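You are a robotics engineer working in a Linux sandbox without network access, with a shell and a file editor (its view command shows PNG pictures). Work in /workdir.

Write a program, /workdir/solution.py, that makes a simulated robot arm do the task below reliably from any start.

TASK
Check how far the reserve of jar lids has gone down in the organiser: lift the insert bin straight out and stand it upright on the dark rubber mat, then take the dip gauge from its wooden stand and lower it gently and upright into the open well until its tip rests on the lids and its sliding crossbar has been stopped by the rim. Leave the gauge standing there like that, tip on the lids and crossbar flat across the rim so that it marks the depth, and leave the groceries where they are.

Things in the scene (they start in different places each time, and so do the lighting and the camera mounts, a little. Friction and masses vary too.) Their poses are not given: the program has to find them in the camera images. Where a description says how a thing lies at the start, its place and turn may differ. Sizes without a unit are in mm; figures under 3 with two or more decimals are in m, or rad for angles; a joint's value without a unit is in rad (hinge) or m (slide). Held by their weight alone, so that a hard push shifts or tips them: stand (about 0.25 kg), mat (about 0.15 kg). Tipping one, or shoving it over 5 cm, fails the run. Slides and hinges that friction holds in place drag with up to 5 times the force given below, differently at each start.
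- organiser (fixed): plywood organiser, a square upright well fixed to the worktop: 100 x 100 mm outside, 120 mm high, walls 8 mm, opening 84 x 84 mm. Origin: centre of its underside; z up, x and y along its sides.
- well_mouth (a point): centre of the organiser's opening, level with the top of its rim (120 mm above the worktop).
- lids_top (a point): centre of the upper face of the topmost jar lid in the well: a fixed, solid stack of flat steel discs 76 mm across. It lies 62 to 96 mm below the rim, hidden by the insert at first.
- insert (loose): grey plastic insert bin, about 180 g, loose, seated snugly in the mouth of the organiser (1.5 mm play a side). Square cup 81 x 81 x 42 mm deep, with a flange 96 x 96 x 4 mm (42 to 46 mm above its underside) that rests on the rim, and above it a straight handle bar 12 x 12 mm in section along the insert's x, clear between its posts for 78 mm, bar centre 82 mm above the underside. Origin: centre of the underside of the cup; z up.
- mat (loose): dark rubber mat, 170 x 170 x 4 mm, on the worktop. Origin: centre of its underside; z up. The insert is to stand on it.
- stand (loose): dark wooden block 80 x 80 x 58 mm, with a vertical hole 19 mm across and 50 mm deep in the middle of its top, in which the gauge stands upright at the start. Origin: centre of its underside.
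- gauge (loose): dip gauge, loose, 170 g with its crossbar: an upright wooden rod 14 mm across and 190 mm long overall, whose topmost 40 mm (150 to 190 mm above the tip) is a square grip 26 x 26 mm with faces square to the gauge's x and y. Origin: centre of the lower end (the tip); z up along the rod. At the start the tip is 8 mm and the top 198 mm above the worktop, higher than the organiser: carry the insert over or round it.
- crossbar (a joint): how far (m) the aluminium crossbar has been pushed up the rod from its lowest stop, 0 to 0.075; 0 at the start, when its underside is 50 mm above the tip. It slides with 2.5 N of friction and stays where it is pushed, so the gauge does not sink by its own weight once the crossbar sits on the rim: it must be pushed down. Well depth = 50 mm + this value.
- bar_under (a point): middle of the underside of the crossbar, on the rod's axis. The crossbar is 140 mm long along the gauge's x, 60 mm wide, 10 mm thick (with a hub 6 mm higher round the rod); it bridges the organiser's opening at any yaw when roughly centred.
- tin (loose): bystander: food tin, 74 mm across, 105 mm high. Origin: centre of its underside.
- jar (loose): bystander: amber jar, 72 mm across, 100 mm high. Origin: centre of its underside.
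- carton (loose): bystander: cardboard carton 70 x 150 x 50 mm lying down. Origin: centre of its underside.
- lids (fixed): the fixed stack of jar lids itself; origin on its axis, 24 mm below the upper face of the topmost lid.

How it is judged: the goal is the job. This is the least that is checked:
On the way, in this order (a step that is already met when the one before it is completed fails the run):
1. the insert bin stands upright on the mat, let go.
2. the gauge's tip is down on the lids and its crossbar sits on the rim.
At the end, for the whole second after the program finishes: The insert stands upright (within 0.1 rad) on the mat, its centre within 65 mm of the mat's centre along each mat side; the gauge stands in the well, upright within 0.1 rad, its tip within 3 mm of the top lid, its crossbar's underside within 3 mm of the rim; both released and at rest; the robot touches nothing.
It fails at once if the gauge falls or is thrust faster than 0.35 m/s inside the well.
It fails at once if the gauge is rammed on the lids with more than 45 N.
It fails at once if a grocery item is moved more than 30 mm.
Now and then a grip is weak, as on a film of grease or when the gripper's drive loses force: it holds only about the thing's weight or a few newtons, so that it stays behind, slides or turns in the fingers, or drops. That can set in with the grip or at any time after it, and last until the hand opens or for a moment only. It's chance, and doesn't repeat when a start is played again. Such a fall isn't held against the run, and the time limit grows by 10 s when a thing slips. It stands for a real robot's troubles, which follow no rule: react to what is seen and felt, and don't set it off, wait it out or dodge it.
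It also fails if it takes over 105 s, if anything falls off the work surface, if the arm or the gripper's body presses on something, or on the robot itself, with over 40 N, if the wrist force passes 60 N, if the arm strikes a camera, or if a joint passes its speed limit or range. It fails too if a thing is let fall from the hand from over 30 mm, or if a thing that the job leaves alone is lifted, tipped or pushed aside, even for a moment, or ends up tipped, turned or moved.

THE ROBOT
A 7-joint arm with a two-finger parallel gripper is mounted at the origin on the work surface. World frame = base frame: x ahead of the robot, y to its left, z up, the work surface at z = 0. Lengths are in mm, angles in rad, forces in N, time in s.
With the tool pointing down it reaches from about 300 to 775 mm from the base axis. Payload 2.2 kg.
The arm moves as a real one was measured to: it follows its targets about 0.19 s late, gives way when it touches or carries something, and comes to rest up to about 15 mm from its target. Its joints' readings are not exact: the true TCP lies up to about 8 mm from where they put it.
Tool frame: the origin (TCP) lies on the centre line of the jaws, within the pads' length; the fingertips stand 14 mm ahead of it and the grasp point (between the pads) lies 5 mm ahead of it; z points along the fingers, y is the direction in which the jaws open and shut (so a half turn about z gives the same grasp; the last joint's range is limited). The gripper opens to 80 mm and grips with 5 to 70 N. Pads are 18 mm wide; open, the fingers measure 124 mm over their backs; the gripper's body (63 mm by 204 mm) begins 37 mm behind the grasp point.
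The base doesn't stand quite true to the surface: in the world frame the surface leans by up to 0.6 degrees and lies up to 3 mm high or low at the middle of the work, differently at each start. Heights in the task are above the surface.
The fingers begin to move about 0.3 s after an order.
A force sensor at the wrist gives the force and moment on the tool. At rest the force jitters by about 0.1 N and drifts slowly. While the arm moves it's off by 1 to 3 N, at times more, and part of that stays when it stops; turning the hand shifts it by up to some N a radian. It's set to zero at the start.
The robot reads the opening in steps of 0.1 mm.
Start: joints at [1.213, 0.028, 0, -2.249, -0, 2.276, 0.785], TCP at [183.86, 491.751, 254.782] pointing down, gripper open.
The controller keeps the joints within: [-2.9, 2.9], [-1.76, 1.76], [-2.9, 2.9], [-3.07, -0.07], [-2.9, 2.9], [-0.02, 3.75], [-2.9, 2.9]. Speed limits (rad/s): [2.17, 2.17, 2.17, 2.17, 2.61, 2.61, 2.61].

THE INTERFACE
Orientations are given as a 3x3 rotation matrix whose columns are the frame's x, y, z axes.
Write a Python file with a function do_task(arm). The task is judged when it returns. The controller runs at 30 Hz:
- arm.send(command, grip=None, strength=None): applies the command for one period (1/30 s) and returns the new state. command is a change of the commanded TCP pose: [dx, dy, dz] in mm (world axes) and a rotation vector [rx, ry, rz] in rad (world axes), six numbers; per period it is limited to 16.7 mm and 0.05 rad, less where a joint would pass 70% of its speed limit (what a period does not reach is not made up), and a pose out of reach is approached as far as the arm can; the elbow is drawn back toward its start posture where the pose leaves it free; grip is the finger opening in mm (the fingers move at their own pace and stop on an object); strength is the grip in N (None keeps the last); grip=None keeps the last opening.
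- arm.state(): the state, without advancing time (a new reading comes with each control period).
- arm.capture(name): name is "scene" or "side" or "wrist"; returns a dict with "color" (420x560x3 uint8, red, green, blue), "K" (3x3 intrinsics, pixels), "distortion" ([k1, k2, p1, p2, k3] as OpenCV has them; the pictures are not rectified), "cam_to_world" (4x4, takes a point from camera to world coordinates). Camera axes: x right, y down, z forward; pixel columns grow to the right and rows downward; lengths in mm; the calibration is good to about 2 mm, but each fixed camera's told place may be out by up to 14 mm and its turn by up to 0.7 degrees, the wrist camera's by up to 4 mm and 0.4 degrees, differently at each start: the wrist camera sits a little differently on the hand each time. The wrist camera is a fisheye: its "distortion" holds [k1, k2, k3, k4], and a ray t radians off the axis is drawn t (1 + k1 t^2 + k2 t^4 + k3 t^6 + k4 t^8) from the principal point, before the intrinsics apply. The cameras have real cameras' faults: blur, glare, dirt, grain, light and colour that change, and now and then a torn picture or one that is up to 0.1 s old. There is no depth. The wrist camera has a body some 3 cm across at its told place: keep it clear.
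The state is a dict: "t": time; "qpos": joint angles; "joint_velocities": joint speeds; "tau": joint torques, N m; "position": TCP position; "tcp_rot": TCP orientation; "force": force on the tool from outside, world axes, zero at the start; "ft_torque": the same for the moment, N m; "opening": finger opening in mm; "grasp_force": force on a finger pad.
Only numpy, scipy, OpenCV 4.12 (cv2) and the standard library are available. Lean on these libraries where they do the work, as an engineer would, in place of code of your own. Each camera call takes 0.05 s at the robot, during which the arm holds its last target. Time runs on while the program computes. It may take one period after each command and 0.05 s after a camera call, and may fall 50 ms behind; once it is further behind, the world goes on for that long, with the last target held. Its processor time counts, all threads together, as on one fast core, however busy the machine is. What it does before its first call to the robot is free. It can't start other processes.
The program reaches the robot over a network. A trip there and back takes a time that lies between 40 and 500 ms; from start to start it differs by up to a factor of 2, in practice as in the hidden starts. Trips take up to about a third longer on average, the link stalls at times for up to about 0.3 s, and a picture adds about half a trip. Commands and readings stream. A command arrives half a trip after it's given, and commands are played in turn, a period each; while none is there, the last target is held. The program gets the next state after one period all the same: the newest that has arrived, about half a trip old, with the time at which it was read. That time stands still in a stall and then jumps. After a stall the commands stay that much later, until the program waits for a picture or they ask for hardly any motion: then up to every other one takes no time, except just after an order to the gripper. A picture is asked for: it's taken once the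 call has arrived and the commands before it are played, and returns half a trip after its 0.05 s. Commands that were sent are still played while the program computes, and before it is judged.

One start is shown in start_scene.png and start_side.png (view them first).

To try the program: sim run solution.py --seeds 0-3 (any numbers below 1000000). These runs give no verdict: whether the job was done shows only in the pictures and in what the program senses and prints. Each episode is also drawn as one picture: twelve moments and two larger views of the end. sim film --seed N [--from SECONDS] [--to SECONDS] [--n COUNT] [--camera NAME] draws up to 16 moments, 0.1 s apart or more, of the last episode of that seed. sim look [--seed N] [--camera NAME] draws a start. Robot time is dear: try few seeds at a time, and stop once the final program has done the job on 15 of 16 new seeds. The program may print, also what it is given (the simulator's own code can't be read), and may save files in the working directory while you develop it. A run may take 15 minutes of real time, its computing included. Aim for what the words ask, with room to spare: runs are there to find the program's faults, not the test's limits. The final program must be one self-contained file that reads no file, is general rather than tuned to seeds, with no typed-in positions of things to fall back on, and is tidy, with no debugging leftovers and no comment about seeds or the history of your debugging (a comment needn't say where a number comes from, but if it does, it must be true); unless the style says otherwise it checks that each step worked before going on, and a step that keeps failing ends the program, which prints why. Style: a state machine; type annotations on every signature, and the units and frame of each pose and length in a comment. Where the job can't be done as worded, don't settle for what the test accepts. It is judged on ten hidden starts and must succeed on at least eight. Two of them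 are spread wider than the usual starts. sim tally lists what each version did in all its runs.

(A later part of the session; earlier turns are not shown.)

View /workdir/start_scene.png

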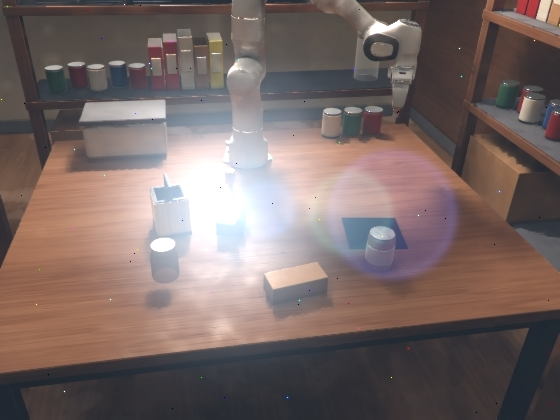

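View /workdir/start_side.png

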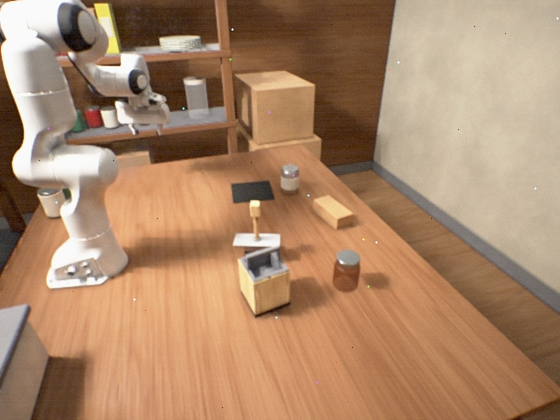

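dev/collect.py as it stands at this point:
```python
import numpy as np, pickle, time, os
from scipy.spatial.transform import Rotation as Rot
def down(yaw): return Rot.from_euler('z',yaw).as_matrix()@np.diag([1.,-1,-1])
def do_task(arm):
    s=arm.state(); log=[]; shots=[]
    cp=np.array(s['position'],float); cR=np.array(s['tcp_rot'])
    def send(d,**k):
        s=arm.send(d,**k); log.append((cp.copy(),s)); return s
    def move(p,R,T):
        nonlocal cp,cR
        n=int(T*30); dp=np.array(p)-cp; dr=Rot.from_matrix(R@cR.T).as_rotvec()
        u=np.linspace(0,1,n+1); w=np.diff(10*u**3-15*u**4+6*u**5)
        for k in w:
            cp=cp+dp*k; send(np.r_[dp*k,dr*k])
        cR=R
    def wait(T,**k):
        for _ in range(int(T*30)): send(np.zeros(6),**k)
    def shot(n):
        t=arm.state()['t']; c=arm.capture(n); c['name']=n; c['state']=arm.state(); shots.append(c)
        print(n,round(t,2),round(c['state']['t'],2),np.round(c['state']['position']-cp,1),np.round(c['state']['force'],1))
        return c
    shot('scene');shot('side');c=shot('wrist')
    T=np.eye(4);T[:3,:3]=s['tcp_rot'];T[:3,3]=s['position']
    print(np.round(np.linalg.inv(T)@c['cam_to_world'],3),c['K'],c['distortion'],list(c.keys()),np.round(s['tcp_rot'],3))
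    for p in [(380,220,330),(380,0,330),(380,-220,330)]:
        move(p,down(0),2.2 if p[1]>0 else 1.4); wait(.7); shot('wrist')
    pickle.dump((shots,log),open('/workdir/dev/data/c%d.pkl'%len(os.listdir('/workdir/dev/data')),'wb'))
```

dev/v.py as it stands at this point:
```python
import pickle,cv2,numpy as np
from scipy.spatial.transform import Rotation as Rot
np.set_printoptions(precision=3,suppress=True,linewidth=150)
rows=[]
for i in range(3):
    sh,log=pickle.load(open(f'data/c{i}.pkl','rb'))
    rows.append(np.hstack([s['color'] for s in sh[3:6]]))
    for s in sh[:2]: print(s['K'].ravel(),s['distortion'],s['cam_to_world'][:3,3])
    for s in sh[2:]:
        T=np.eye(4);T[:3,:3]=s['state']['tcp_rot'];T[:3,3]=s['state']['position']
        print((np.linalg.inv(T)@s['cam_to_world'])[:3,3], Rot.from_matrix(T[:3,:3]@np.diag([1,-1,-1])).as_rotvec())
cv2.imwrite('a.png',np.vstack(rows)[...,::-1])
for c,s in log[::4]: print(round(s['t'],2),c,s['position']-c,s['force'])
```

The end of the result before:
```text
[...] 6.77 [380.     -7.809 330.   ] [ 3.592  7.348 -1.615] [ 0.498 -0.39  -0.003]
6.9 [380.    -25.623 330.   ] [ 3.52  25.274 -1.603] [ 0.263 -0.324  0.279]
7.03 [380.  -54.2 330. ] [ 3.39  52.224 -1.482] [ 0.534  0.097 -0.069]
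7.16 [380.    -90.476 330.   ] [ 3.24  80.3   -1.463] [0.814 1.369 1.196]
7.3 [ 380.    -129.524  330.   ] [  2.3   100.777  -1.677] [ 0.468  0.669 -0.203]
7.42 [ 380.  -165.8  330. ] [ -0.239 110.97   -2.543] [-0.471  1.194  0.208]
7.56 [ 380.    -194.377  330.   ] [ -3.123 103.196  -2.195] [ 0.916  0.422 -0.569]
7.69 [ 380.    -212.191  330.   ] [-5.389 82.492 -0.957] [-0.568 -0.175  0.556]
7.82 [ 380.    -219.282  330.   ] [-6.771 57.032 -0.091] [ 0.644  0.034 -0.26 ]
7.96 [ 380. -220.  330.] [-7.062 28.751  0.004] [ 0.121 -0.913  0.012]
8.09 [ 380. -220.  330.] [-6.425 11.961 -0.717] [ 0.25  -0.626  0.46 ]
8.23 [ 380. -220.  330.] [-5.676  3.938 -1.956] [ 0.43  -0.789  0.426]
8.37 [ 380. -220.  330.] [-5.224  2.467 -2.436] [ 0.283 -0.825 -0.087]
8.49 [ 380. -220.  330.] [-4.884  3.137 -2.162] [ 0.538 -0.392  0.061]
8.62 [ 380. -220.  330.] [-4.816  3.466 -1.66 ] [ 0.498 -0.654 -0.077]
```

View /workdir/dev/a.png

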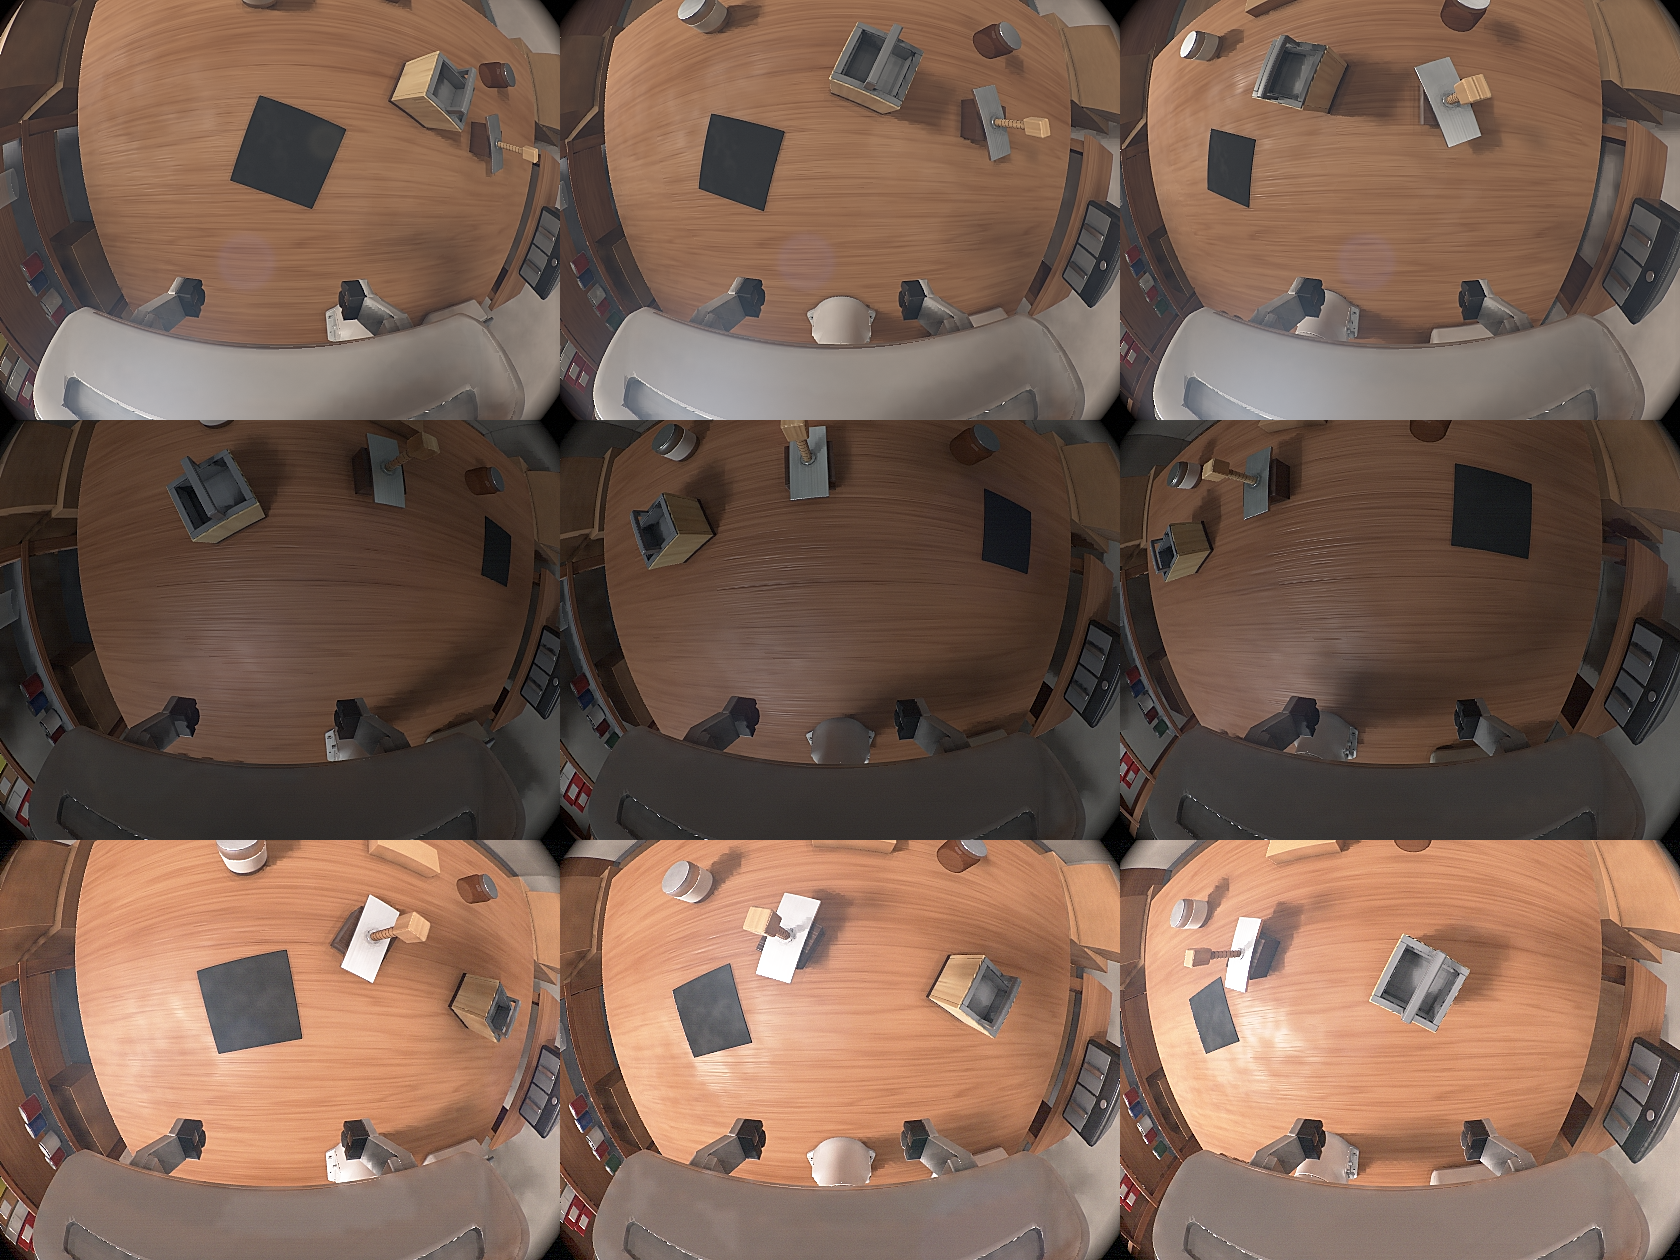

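```bash
cd /workdir/dev; cat > p1.py <<'EOF'
import pickle,cv2,numpy as np,time
np.set_printoptions(precision=2,suppress=True,linewidth=150)
def project(s,P):
    T=s['cam_to_world']; c=(P-T[:3,3])@T[:3,:3]
    n=c[...,:2]/np.maximum(c[...,2:],1e-3)
    return cv2.fisheye.distortPoints(n.reshape(-1,1,2),s['K'],np.array(s['distortion'],float)).reshape(n.shape)
def rect(s,img,z):
    X,Y=np.meshgrid(np.arange(800,200,-2.),np.arange(500,-500,-2.),indexing='ij')
    uv=project(s,np.dstack([X,Y,X*0+z])).astype(np.float32)
    return cv2.remap(img,uv,None,cv2.INTER_LINEAR)
rows=[]
for i in range(3):
    sh,log=pickle.load(open(f'data/c{i}.pkl','rb'))
    r=[]
    for z in (4,68,124):
        g=[]
        for s in sh[3:6]:
            f=cv2.GaussianBlur(s['color'],(0,0),.7).astype(np.float32)+6
            w=(f[...,0]-f[...,2])/(f[...,0]+f[...,2])
            w=rect(s,w,z); m=np.median(w[w!=0]); g.append(np.clip(w/m,-.3,1.3))
        r.append(np.clip(np.mean(g,0)*160+50,0,255).astype(np.uint8))
    rows.append(np.hstack(r))
cv2.imwrite('a.png',np.vstack(rows))
cv2.imwrite('b.png',np.vstack([cv2.resize(pickle.load(open(f'data/c{i}.pkl','rb'))[0][4]['color'][260:360,130:430,::-1],None,fx=4,fy=4,interpolation=cv2.INTER_CUBIC) for i in range(3)]))
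EOF
python3 p1.py
```

View /workdir/dev/a.png

View /workdir/dev/b.png

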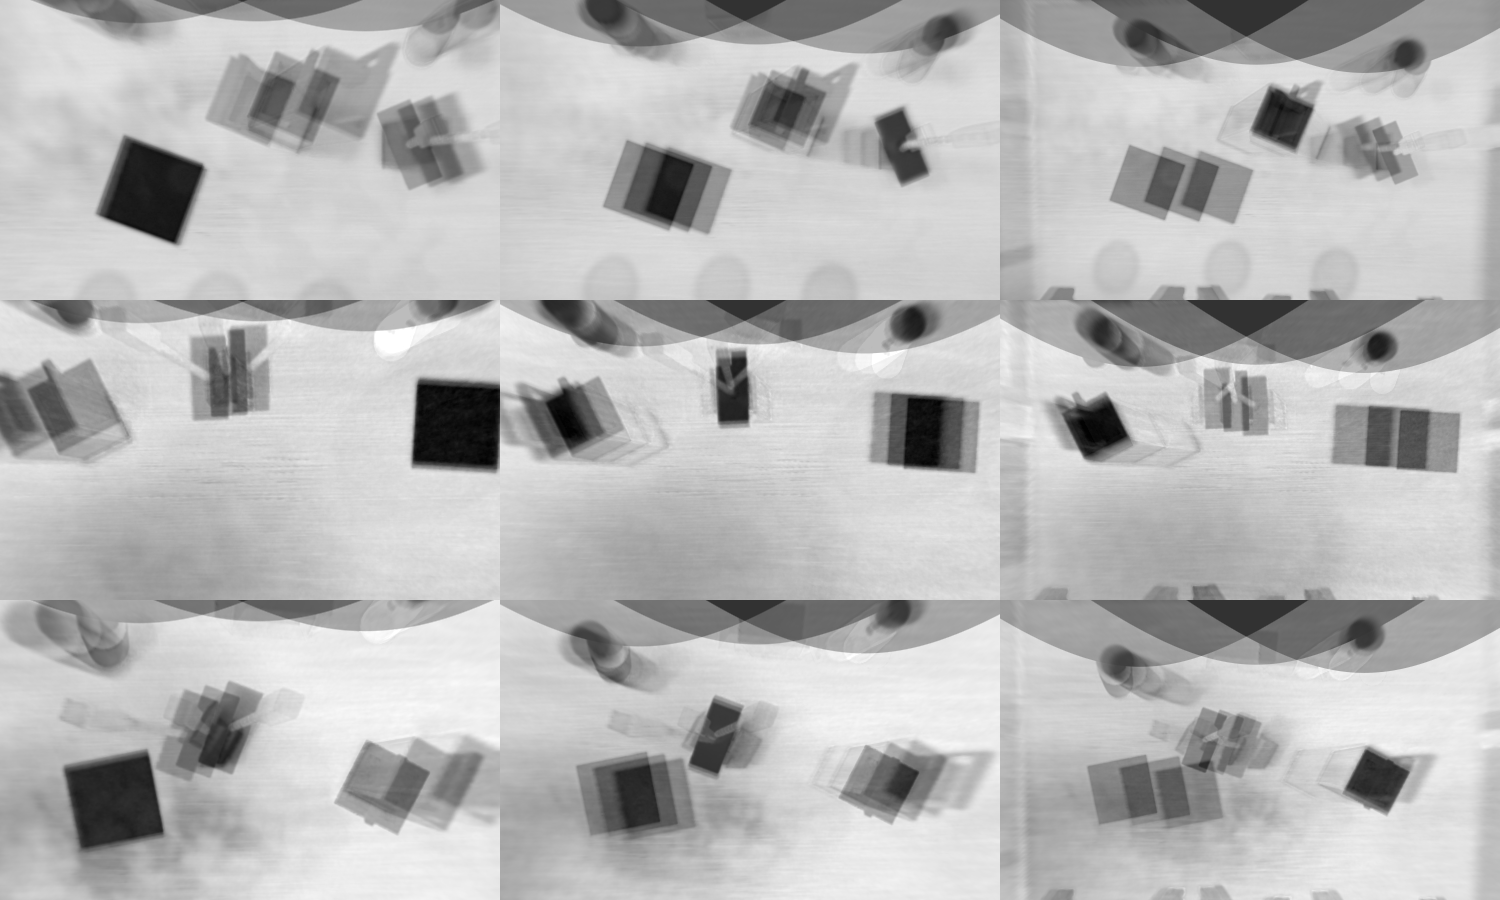

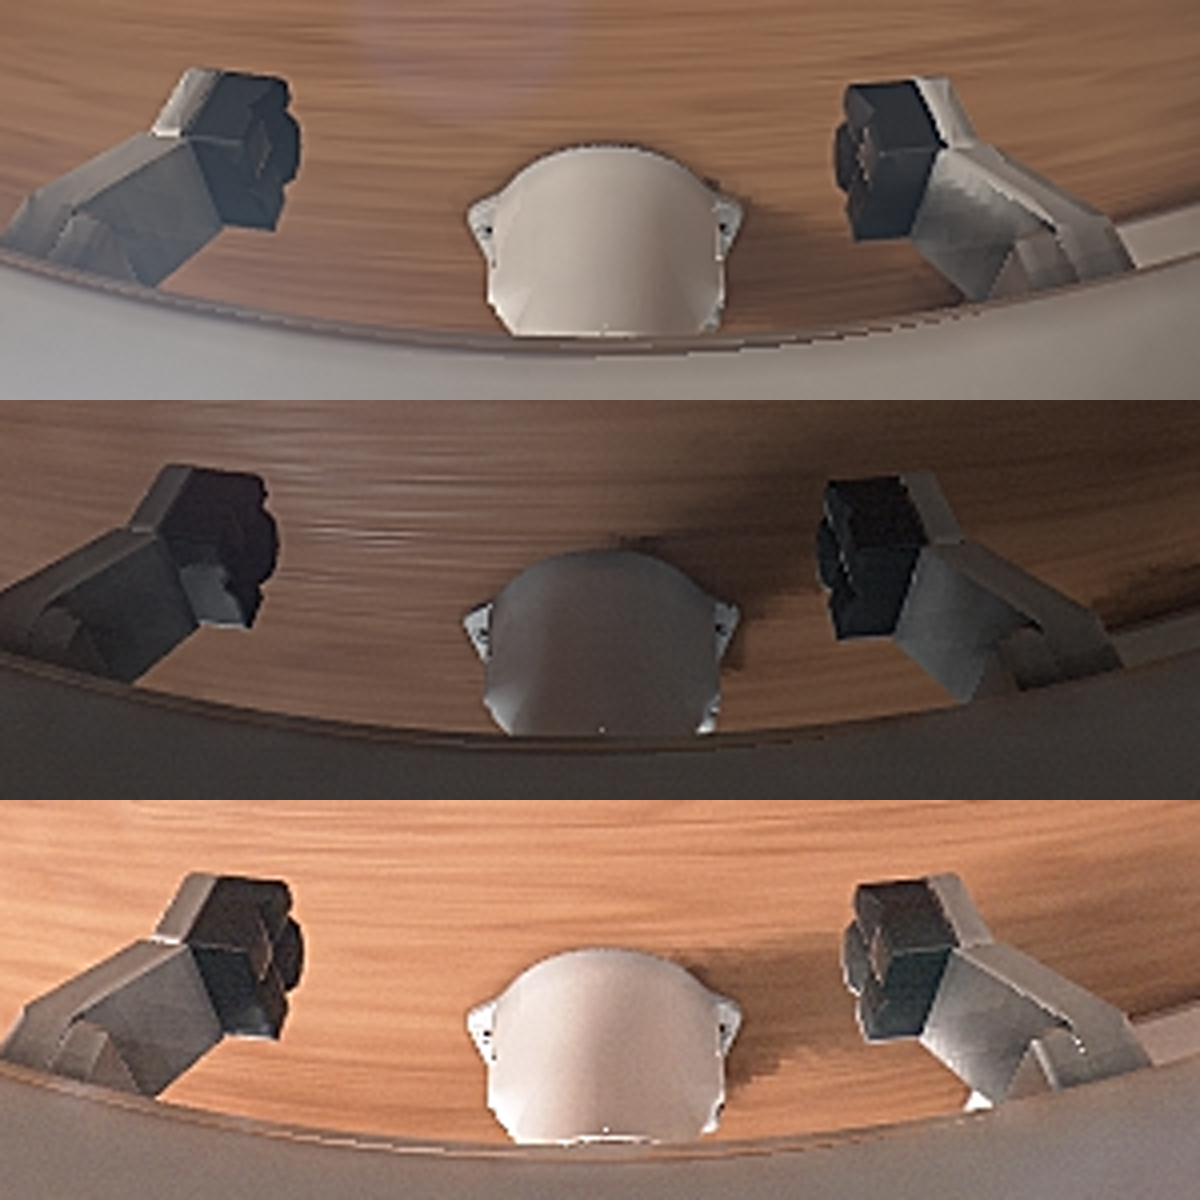

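```bash
cd /workdir/dev; cat > base.py <<'EOF'
import numpy as np, cv2
from collections import deque
from scipy.spatial.transform import Rotation
DT=1/30
def down(yaw): return Rotation.from_euler('z',yaw).as_matrix()@np.diag([1.,-1,-1])
class View:
    def __init__(s,shot):
        s.K=np.array(shot['K'],float); s.D=np.array(shot['distortion'],float); s.T=np.array(shot['cam_to_world'],float)
        s.rgb=cv2.GaussianBlur(cv2.medianBlur(shot['color'],3).astype(np.float32),(0,0),.5)+6
        s.warm=(s.rgb[...,0]-s.rgb[...,2])/(s.rgb[...,0]+s.rgb[...,2])
    def project(s,P):
        c=(P-s.T[:3,3])@s.T[:3,:3]
        n=c[...,:2]/np.maximum(c[...,2:],1e-3)
        return cv2.fisheye.distortPoints(n.reshape(-1,1,2),s.K,s.D).reshape(n.shape)
CELL=4.
def grey_map(views,z):
    X,Y=np.meshgrid(np.arange(150,900,CELL),np.arange(-650,650,CELL),indexing='ij')
    tot=0;wt=0
    for v in views:
        uv=v.project(np.dstack([X,Y,X*0+z])).astype(np.float32)
        ok=(uv[...,0]>20)&(uv[...,0]<540)&(uv[...,1]>2)&(uv[...,1]<272)
        w=cv2.remap(v.warm,uv,None,cv2.INTER_LINEAR)
        tot=tot+ok*np.clip(1-w/np.median(w[ok]),0,.8)/.8; wt=wt+ok
    return (tot/np.maximum(wt,1.5)).astype(np.float32),X,Y
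def find(views,z,size,avoid=()):
    g,X,Y=grey_map(views,z)
    r=np.hypot(X,Y); ok=(r>280)&(r<800)
    for p,d in avoid: ok&=np.hypot(X-p[0],Y-p[1])>d
    n=int((np.hypot(*size)/2+25)/CELL); a,b=np.mgrid[-n:n+1,-n:n+1]*CELL
    best=(-9,)
    for yaw in np.arange(0,np.pi/2 if size[0]==size[1] else np.pi,np.pi/30):
        c,s=np.cos(yaw),np.sin(yaw)
        d=np.maximum(abs(c*a+s*b)-size[0]/2,abs(c*b-s*a)-size[1]/2)
        i=(d<0)&(d>-24); o=(d>2)&(d<18)
        sc=cv2.filter2D(g,-1,(i/i.sum()-o/o.sum()).astype(np.float32))*ok
        k=np.unravel_index(sc.argmax(),sc.shape)
        if sc[k]>best[0]: best=(sc[k],X[k],Y[k],yaw)
    return np.array(best)
def coarse(views):
    m=find(views,4,(170,170)); i=find(views,124,(96,96),[(m[1:3],120)]); g=find(views,68,(140,60),[(m[1:3],110),(i[1:3],100)])
    return m,i,g
EOF
cat > collect.py <<'EOF'
import sys; sys.path.insert(0,'/workdir/dev')
import numpy as np, pickle, os
from base import *
def do_task(arm):
    s=arm.state(); log=[]; shots=[]
    def pose(s):
        R=s['tcp_rot']@np.diag([1,-1,-1.]); y,p,r=Rotation.from_matrix(R).as_euler('ZYX')
        return np.r_[s['position'],r,p,y]
    goal=pose(s); hist=deque([goal.copy()]*24,24); bias=np.zeros(6); bh=deque([bias.copy()]*14,14); last=goal.copy()
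    def rot(p): return Rotation.from_euler('ZYX',p[:2:-1])
    def step(**k):
        nonlocal s,bias,last
        hist.append(goal.copy()); m=pose(s); H=np.array(hist)
        e=np.clip(m,H.min(0),H.max(0))-m
        bias=bias+4*DT*(e-(bias-bh[0])); bh.append(bias.copy())
        c=goal+bias
        s=arm.send(np.r_[c[:3]-last[:3],(rot(c)*rot(last).inv()).as_rotvec()],**k); last=c
        log.append((goal.copy(),bias.copy(),pose(s),s))
    def move(p,yaw,T):
        nonlocal goal
        g0=goal.copy(); g1=np.r_[p,0,0,yaw]
        for u in np.linspace(0,1,int(T*30)+1)[1:]:
            goal=g0+(g1-g0)*(10*u**3-15*u**4+6*u**5); step()
    def wait(T,**k):
        for _ in range(int(T*30)): step(**k)
    def shot():
        c=arm.capture('wrist'); c['state']=arm.state(); shots.append(c); return View(c)
    V=[]
    for p,y in [((440,250,340),.3),((480,0,340),0),((440,-250,340),-.3)]:
        move(p,y,1.6 if p[1]>0 else 1.2); wait(.4); V.append(shot())
    m,i,g=coarse(V); print(m,i,g)
    for o,z in ((i,215),(g,240)):
        az=np.arctan2(o[2],o[1]); yaw=az+(o[3]-az+np.pi/4)%(np.pi/2)-np.pi/4
        d=np.array([np.cos(yaw),np.sin(yaw)])
        move(np.r_[o[1:3]-40*d,290],yaw,1.8); wait(.6); shot()
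        move(np.r_[o[1:3],z],yaw,1.); wait(2.5); shot()
        move(np.r_[o[1:3],290],yaw,.7)
    pickle.dump((shots,log),open('/workdir/dev/data/c%d.pkl'%len(os.listdir('/workdir/dev/data')),'wb'))
EOF
python3 -c "
from base import *
import pickle,time
for i in range(3):
    sh,_=pickle.load(open(f'data/c{i}.pkl','rb')); t=time.process_time(); print(np.round(coarse([View(s) for s in sh[3:6]]),2),time.process_time()-t)
"; cd ..; sim run dev/collect.py --seeds 3-5
```

```text
[[ 7.90e-01  4.18e+02  1.98e+02  1.26e+00]
 [ 7.80e-01  5.62e+02 -6.60e+01  1.15e+00]
 [ 6.90e-01  5.10e+02 -3.02e+02  4.20e-01]] 0.5354963699999999
[[ 7.80e-01  5.54e+02 -4.14e+02  1.47e+00]
 [ 6.40e-01  5.42e+02  3.06e+02  5.20e-01]
 [ 7.10e-01  6.22e+02  3.40e+01  0.00e+00]] 0.525629509
[[ 5.60e-01  3.98e+02  2.70e+02  2.10e-01]
 [ 7.20e-01  4.42e+02 -2.54e+02  1.05e+00]
 [ 5.40e-01  5.26e+02  7.00e+01  2.83e+00]] 0.5282325999999999
seed 3: ran (22.49 s, 0.15 s of it while the program computed)
  peaks (forces smoothed over 0.04 s; joint_speed as a share of its limit): {'wrist_N': 2.33, 'joint_speed': 0.3}
  printed:
    [   0.82367659  490.         -262.            1.25663706] [6.22904778e-01 4.78000000e+02 3.22000000e+02 2.09439510e-01] [  0.71543854 454.          58.           3.0368729 ]
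seed 4: ran (21.9 s, 0.14 s of it while the program computed)
  peaks (forces smoothed over 0.04 s; joint_speed as a share of its limit): {'wrist_N': 1.72, 'joint_speed': 0.32}
  printed:
    [  0.70535505 598.         366.           1.36135682] [  0.75610626 650.         -82.           1.15191731] [   0.74671417  486.         -382.            2.93215314]
seed 5: ran (22.63 s, 0.11 s of it while the program computed)
  peaks (forces smoothed over 0.04 s; joint_speed as a share of its limit): {'wrist_N': 2.84, 'joint_speed': 0.32}
  printed:
    [   0.75093299  510.         -102.            1.15191731] [   0.737854    518.         -334.            1.36135682] [4.85600471e-01 5.14000000e+02 2.74000000e+02 0.00000000e+00]
seed 3 drawn, picture: /workdir/pics/film_6_3.png
seed 4 drawn, picture: /workdir/pics/film_6_4.png
seed 5 drawn, picture: /workdir/pics/film_6_5.png
3 run
```

```bash
cd /workdir/dev; cat > v.py <<'EOF'
import pickle,cv2,numpy as np
np.set_printoptions(precision=1,suppress=True,linewidth=150)
rows=[]
for i in range(3,6):
    sh,log=pickle.load(open(f'data/c{i}.pkl','rb'))
    rows.append(np.hstack([s['color'][:360,60:500] for s in sh[3:7]]))
    if i==4:
        k=np.array([1,1,1,1e3,1e3,1e3])
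        for g,b,m,s in log[120::5]: print(round(s['t'],2),g[:3],(m-g)*k,b*k)
cv2.imwrite('a.png',np.vstack(rows)[...,::-1])
EOF
python3 v.py
```

View /workdir/dev/a.png

```text
4.66 [469.9 -63.2 340. ] [ 12.2  63.2   0.2 -13.7   5.2  68.6] [-3.9 -0.3  3.6 10.2 -0.3  2. ]
4.82 [ 460. -125.  340.] [ 21.4 114.8  -0.2 -14.3   6.3 128.1] [-4.4  0.1  3.5 13.8 -1.5  4.1]
4.99 [ 450.1 -186.8  340. ] [ 26.6 141.6  -0.9 -10.8   8.3 157.7] [-3.8  0.1  4.  17.3 -4.   3.4]
5.16 [ 443.1 -230.9  340. ] [ 23.4 126.8  -0.7   0.1   7.7 142.4] [-3.8 -0.   4.2 16.8 -6.2  2.6]
5.32 [ 440.2 -248.7  340. ] [ 9.5 82.9 -0.7 10.9  6.1 92.1] [-4.1 -0.   4.4 12.2 -7.7  3.2]
5.49 [ 440. -250.  340.] [-6.2 30.8  2.9 12.9 -3.3 31. ] [-3.4  0.1  3.7  7.8 -6.5  3.4]
5.66 [ 440. -250.  340.] [-11.8   5.6   4.    4.9  -5.1   1.3] [ 1.2  0.   2.   7.6 -3.7  3. ]
5.83 [ 440. -250.  340.] [-10.6   1.1   2.3  -2.   -0.8  -4. ] [ 4.5  0.   1.5  9.3 -3.8  4.6]
6.48 [ 440.  -246.1  339.7] [-0.2 -1.1 -0.7 -6.7  6.2 -7.3] [ 1.3  0.   2.9 11.9 -8.   5.8]
6.65 [ 439.9 -223.4  337.6] [ -0.1 -23.8   1.4  -6.6   5.9 -27.8] [ 1.   0.   2.6 13.1 -9.1  6.4]
6.82 [ 439.8 -173.9  333.3] [  0.4 -72.6   6.2  -6.8   5.3 -69.8] [ 2.6  0.   2.1 14.4 -9.2  6.7]
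6.99 [439.7 -99.1 326.6] [   4.  -134.4   11.3   -5.8    9.2 -114.7] [  1.4   0.    2.4  16.5 -11.4   6.2]
7.16 [439.5  -7.2 318.5] [   8.5 -186.7   14.1   -0.6   18.6 -149.4] [ -1.7   0.    2.6  16.4 -17.3   6.3]
7.32 [439.3  90.1 309.8] [  12.1 -221.3   17.3    3.2   20.  -179.7] [ -4.7   0.    2.4  14.8 -23.3   6.5]
7.49 [439.1 179.5 301.9] [  10.8 -220.3   19.2    4.5   12.1 -175.6] [ -7.2   0.    2.3  13.5 -26.    6.4]
7.66 [439.  249.7 295.7] [   3.7 -213.5   19.8   -1.5    1.8 -161.9] [ -7.9   0.    2.4  13.8 -24.8   6.3]
7.83 [438.9 293.7 291.8] [  -3.5 -192.9   19.5   -1.1  -12.2 -132.5] [ -6.3   0.    2.4  15.1 -22.    6.4]
7.98 [438.9 311.6 290.2] [ -12.7 -140.4   15.9   -6.8  -24.9  -79.9] [ -2.7   0.    2.4  16.1 -14.4   6.4]
8.16 [438.9 313.7 290. ] [-18.2 -77.2  10.8  -0.3 -25.2 -24.3] [ 2.8  0.   2.4 17.5 -6.3  6.4]
8.32 [438.9 313.7 290. ] [-15.  -43.3   6.4  13.8 -16.1   2.5] [ 7.   0.   2.4 13.2 -3.8  6.4]
8.49 [438.9 313.7 290. ] [ -6.5 -32.1   3.1  24.  -10.3   9.5] [ 7.6  0.   2.4  5.  -3.1  2.8]
8.66 [438.9 313.7 290. ] [  1.8 -31.2   1.9  26.3 -10.2   6.3] [ 6.2  6.3  2.  -1.7 -0.3  0.4]
9.24 [439.2 313.8 289.4] [  2.5 -18.6   2.4  11.7  -9.8   7.3] [ 4.8 15.1  1.4 -3.5  3.1  0.1]
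9.41 [443.6 314.7 280.9] [ -1.6 -19.   10.5  11.4  -8.9   6.5] [ 5.9 16.6  1.1 -4.4  4.7 -1.9]
9.57 [453.6 316.8 261.8] [-11.  -20.2  29.3  11.7  -7.9   5.2] [ 6.2 19.8  0.9 -8.4  6.2 -3.5]
9.74 [465.6 319.4 238.8] [-21.6 -20.6  48.    8.2  -2.1   4.5] [  5.5  25.1   1.  -11.6   7.5  -4.2]
9.9 [474.6 321.3 221.5] [-25.3 -20.9  53.   -0.5  10.2   2.5] [ 5.6 28.1  1.1 -9.9  4.  -4.7]
10.07 [477.9 322.  215.2] [-17.6 -15.1  36.6  -4.5  15.4   0.8] [ 5.9 29.1  1.  -7.4 -1.5 -4.8]
10.24 [478. 322. 215.] [-7.3 -8.6 14.3 -3.3 18.7  0.3] [ 5.8 29.1  1.  -7.2 -5.7 -4.8]
10.4 [478. 322. 215.] [-0.8 -5.3  1.8 -1.  19.6 -0.5] [  5.7  29.3   1.   -7.6 -10.3  -4.7]
10.57 [478. 322. 215.] [ 1.6 -4.  -0.  -0.5 16.3 -0.8] [  5.4  30.2   1.1  -7.4 -14.8  -4.3]
10.73 [478. 322. 215.] [ 2.4 -2.7  0.9 -0.5 11.3 -0. ] [  4.5  31.    1.1  -7.  -17.1  -4.3]
10.91 [478. 322. 215.] [ 2.7 -1.5  1.1 -0.7  6.7  0.5] [  3.8  31.2   0.7  -7.  -17.9  -4.6]
11.07 [478. 322. 215.] [ 2.6 -0.4  1.2 -1.2  3.8  1. ] [  3.3  31.1   0.3  -6.8 -18.7  -4.9]
11.24 [478. 322. 215.] [ 2.4  0.4  1.2 -2.3  2.2  1.2] [  2.7  31.    0.1  -6.1 -19.3  -5.1]
11.41 [478. 322. 215.] [ 2.5  0.6  1.2 -3.4  0.9  1.5] [  2.1  30.9  -0.2  -5.1 -19.3  -5.5]
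11.57 [478. 322. 215.] [ 2.7  0.6  1.2 -4.4 -0.4  1.6] [  1.4  30.7  -0.5  -4.  -19.1  -6. ]
11.74 [478. 322. 215.] [ 2.8  0.6  1.1 -5.5 -1.3  1.8] [  0.7  30.6  -0.8  -2.6 -18.7  -6.4]
11.9 [478. 322. 215.] [ 2.8  0.6  1.1 -6.5 -1.9  2. ] [  0.   30.4  -1.   -0.9 -18.2  -6.9]
12.07 [478. 322. 215.] [ 2.7  0.6  0.7 -7.5 -2.5  2.3] [ -0.6  30.2  -1.2   1.  -17.5  -7.5]
12.24 [478. 322. 215.] [ 2.4  0.4  0.  -8.4 -2.8  2.5] [ -1.2  30.2  -1.1   3.1 -16.8  -8.1]
12.41 [478. 322. 215.] [ 2.1  0.1 -0.6 -9.3 -3.   2.6] [ -1.7  30.2  -0.9   5.4 -16.1  -8.8]
12.57 [478. 322. 215.] [  1.9  -0.1  -1.  -10.1  -3.2   2.7] [ -2.1  30.2  -0.6   7.9 -15.3  -9.4]
13.09 [478.  322.  216.7] [  1.7  -0.1  -3.2 -10.5  -3.3   1.6] [ -2.5  30.2  -0.3  10.6 -14.4  -9.8]
13.26 [478.  322.  236.4] [  1.7  -0.1 -22.8 -10.4  -3.3   1.5] [ -2.9  30.2   0.1  13.1 -13.6 -10. ]
13.43 [478.  322.  268.6] [  1.7   0.  -54.8  -9.2  -3.2   0.1] [ -3.4  30.2   0.4  15.4 -12.9 -10.2]
13.59 [478.  322.  288.3] [  2.8   1.  -66.3  -2.6 -14.2  -3.3] [ -3.9  30.    0.2  16.3 -10.5  -9.4]
13.76 [478.  321.9 290. ] [  2.9   1.2 -41.3   0.2 -20.8  -7.4] [-4.9 29.6  0.1 15.  -3.2 -7.1]
13.92 [476.9 317.4 290. ] [  3.1   5.4 -11.4   2.7 -26.8  -5.4] [-5.4 29.4  0.3 14.3  3.9 -5.4]
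14.08 [473.1 302.1 290. ] [  4.3  19.6   0.8   3.  -26.2  11.7] [-5.  29.6  0.2 13.6 10.4 -7.3]
14.25 [466.3 274.4 290. ] [ 10.2  45.2   0.1   0.3 -17.2  41.6] [-4.9 29.6 -0.1 13.5 14.2 -7.4]
14.43 [456.9 236.2 290. ] [20.5 74.8 -2.6 -2.8 -7.  71.8] [-5.1 29.5  0.4 14.5 14.8 -6.5]
14.58 [446.1 192.1 290. ] [28.9 99.4 -5.4 -8.4  4.2 98.3] [-5.1 29.5  2.4 16.7 13.1 -6.7]
14.76 [435.3 148.  290. ] [ 32.9 106.7  -4.8 -14.3  15.6 108.6] [-5.  29.6  3.9 20.8  8.5 -7.1]
14.92 [425.9 109.8 290. ] [ 33.2 102.3  -1.6 -14.1  22.3 104.7] [-5.  29.6  3.8 25.1  2.  -6.9]
15.08 [419.1  82.  290. ] [28.1 83.5  2.1 -5.9 27.  81.3] [-5.1 29.5  2.8 26.1 -4.8 -6.8]
15.26 [415.4  66.8 290. ] [18.3 55.6  4.1  8.7 29.6 45. ] [ -5.   29.6   1.6  22.9 -12.2  -6.9]
15.42 [414.2  62.3 290. ] [ 9.3 30.3  3.8 17.3 25.  13.1] [ -5.   29.6   0.7  16.7 -18.7  -6.9]
15.58 [414.2  62.2 290. ] [  2.   11.4   2.6  18.3  16.8 -10.7] [ -5.1  29.5   0.2  12.1 -21.9  -5.4]
15.76 [414.2  62.2 290. ] [ -1.7   3.9   1.3  16.3   8.9 -19.8] [ -4.9  29.6  -0.1   9.1 -23.1   2.1]
15.92 [414.2  62.2 290. ] [ -2.4   2.8   0.3  15.1   5.5 -19.7] [ -3.9  29.6  -0.1   5.4 -24.    7.7]
16.08 [414.2  62.2 290. ] [ -2.5   3.2   0.   12.7   3.7 -16.6] [ -3.2  29.4   0.    2.  -25.1  10.3]
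16.61 [415.6  62.  288.2] [-3.5  3.1  2.3  6.3 -0.9 -7. ] [ -2.9  28.   -0.2   2.  -23.9   9.9]
16.77 [422.6  61.3 279.5] [-10.4   3.8  11.    6.1  -1.   -6.6] [ -2.4  27.3  -0.4   0.9 -23.4  11.9]
16.94 [434.1  60.1 265. ] [-21.4   3.9  25.5   6.   -3.3  -6.2] [ -1.9  27.   -0.5  -1.3 -23.4  14.3]
17.11 [445.7  58.9 250.5] [-29.6   2.9  36.8   7.2 -11.5  -4.7] [ -2.1  27.2  -0.4  -3.  -20.5  15. ]
17.27 [452.6  58.1 241.8] [-29.    1.3  33.    5.7 -17.9  -2.2] [ -2.3  27.3  -0.4  -4.4 -14.4  15.1]
17.43 [454.  58. 240.] [-22.3  -0.5  18.6   0.2 -15.3  -0.1] [ -2.1  27.2  -0.4  -4.3 -10.2  15.1]
17.61 [454.  58. 240.] [-13.5  -1.8   5.4  -7.5  -6.8   1.7] [-2.  27.7 -0.4 -1.8 -9.7 14.6]
17.77 [454.  58. 240.] [ -8.5  -2.4   0.3 -12.6   0.2   2.9] [ -2.2  28.6  -0.4   2.2 -11.   13.7]
17.93 [454.  58. 240.] [ -6.5  -2.3   0.  -14.    0.    3.8] [ -1.9  29.1  -0.3   5.7 -11.1  12.7]
18.11 [454.  58. 240.] [ -6.3  -1.8   0.4 -14.6  -1.    4.9] [  0.5  29.4  -0.4   8.9 -10.1  11.5]
18.27 [454.  58. 240.] [ -6.2  -1.6   0.5 -14.8  -1.2   5.4] [ 2.4 29.8 -0.6 12.7 -9.9 10.1]
18.44 [454.  58. 240.] [ -5.4  -1.4   1.3 -11.6  -2.4   4.6] [ 3.2 30.2 -0.9 15.8 -9.7  8.9]
18.61 [454.  58. 240.] [-3.7 -1.2  1.8 -7.6 -3.   3.3] [ 4.  30.4 -1.4 17.1 -8.5  8.2]
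18.77 [454.  58. 240.] [-2.6 -0.9  1.5 -4.7 -2.1  2.1] [ 4.7 30.6 -1.9 17.7 -7.9  7.9]
18.93 [454.  58. 240.] [-1.8 -0.6  0.9 -3.1 -0.8  1.4] [ 5.  30.8 -2.  18.5 -8.1  7.6]
19.11 [454.  58. 240.] [-1.  -0.3  0.3 -2.4  0.1  0.9] [ 5.2 30.8 -2.  19.2 -8.2  7.4]
19.27 [454.  58. 240.] [-0.5 -0.2  0.  -1.8  0.4  0.6] [ 5.2 30.8 -2.  19.5 -8.2  7.3]
19.44 [454.  58. 240.] [-0.2 -0.1 -0.  -1.2  0.3  0.4] [ 5.3 30.9 -2.  19.7 -8.3  7.2]
19.61 [454.  58. 240.] [-0.1 -0.1  0.  -0.8  0.3  0.2] [ 5.3 30.9 -2.  19.9 -8.4  7.2]
19.77 [454.  58. 240.] [-0.  -0.1  0.1 -0.5  0.2  0.2] [ 5.3 30.9 -2.  20.  -8.5  7.2]
19.94 [454.  58. 240.] [-0.  -0.   0.1 -0.4  0.2  0.1] [ 5.3 30.9 -2.  20.1 -8.5  7.1]
20.46 [454.   58.  244.6] [ 0.  -0.  -4.5 -0.2  0.1  0. ] [ 5.3 30.9 -2.  20.1 -8.5  7.1]
20.62 [454.   58.  262.8] [  0.   -0.  -22.7  -0.2   0.1   0. ] [ 5.3 30.9 -2.  20.1 -8.5  7.1]
20.79 [454.   58.  282.8] [  1.2   0.2 -41.5   0.3  -2.7   0.1] [ 5.2 30.9 -2.  20.2 -8.3  7.1]
20.96 [454.   58.  289.9] [  6.4   0.7 -41.    2.4 -12.7  -0. ] [ 3.4 30.7 -2.  19.4 -4.4  7.1]
```

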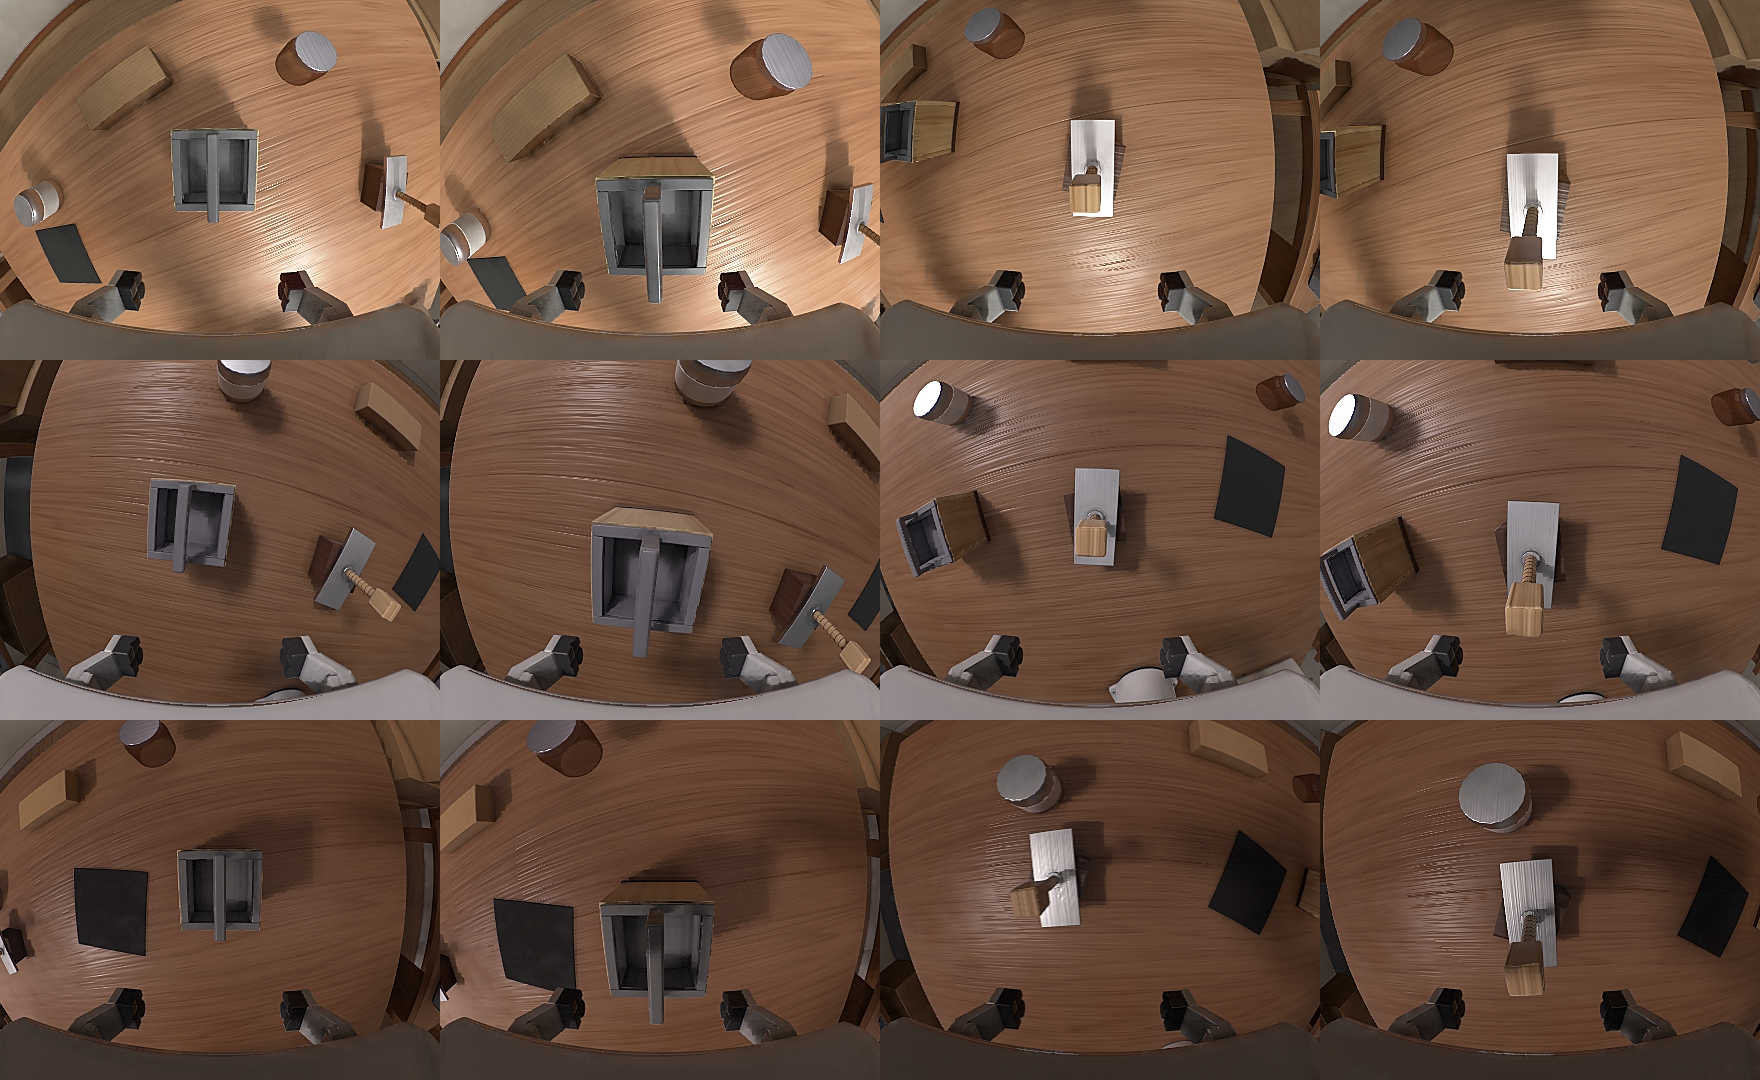

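```bash
cd /workdir/dev; cat > v.py <<'EOF'
import pickle,cv2,numpy as np
rows=[]
for i in range(3,6):
    sh,log=pickle.load(open(f'data/c{i}.pkl','rb'))
    rows.append(np.vstack([cv2.resize(s['color'][135:315,190:360],None,fx=3.5,fy=3.5,interpolation=cv2.INTER_CUBIC) for s in (sh[4],sh[6])]))
cv2.imwrite('a.png',np.hstack(rows)[...,::-1])
EOF
python3 v.py
```

View /workdir/dev/a.png

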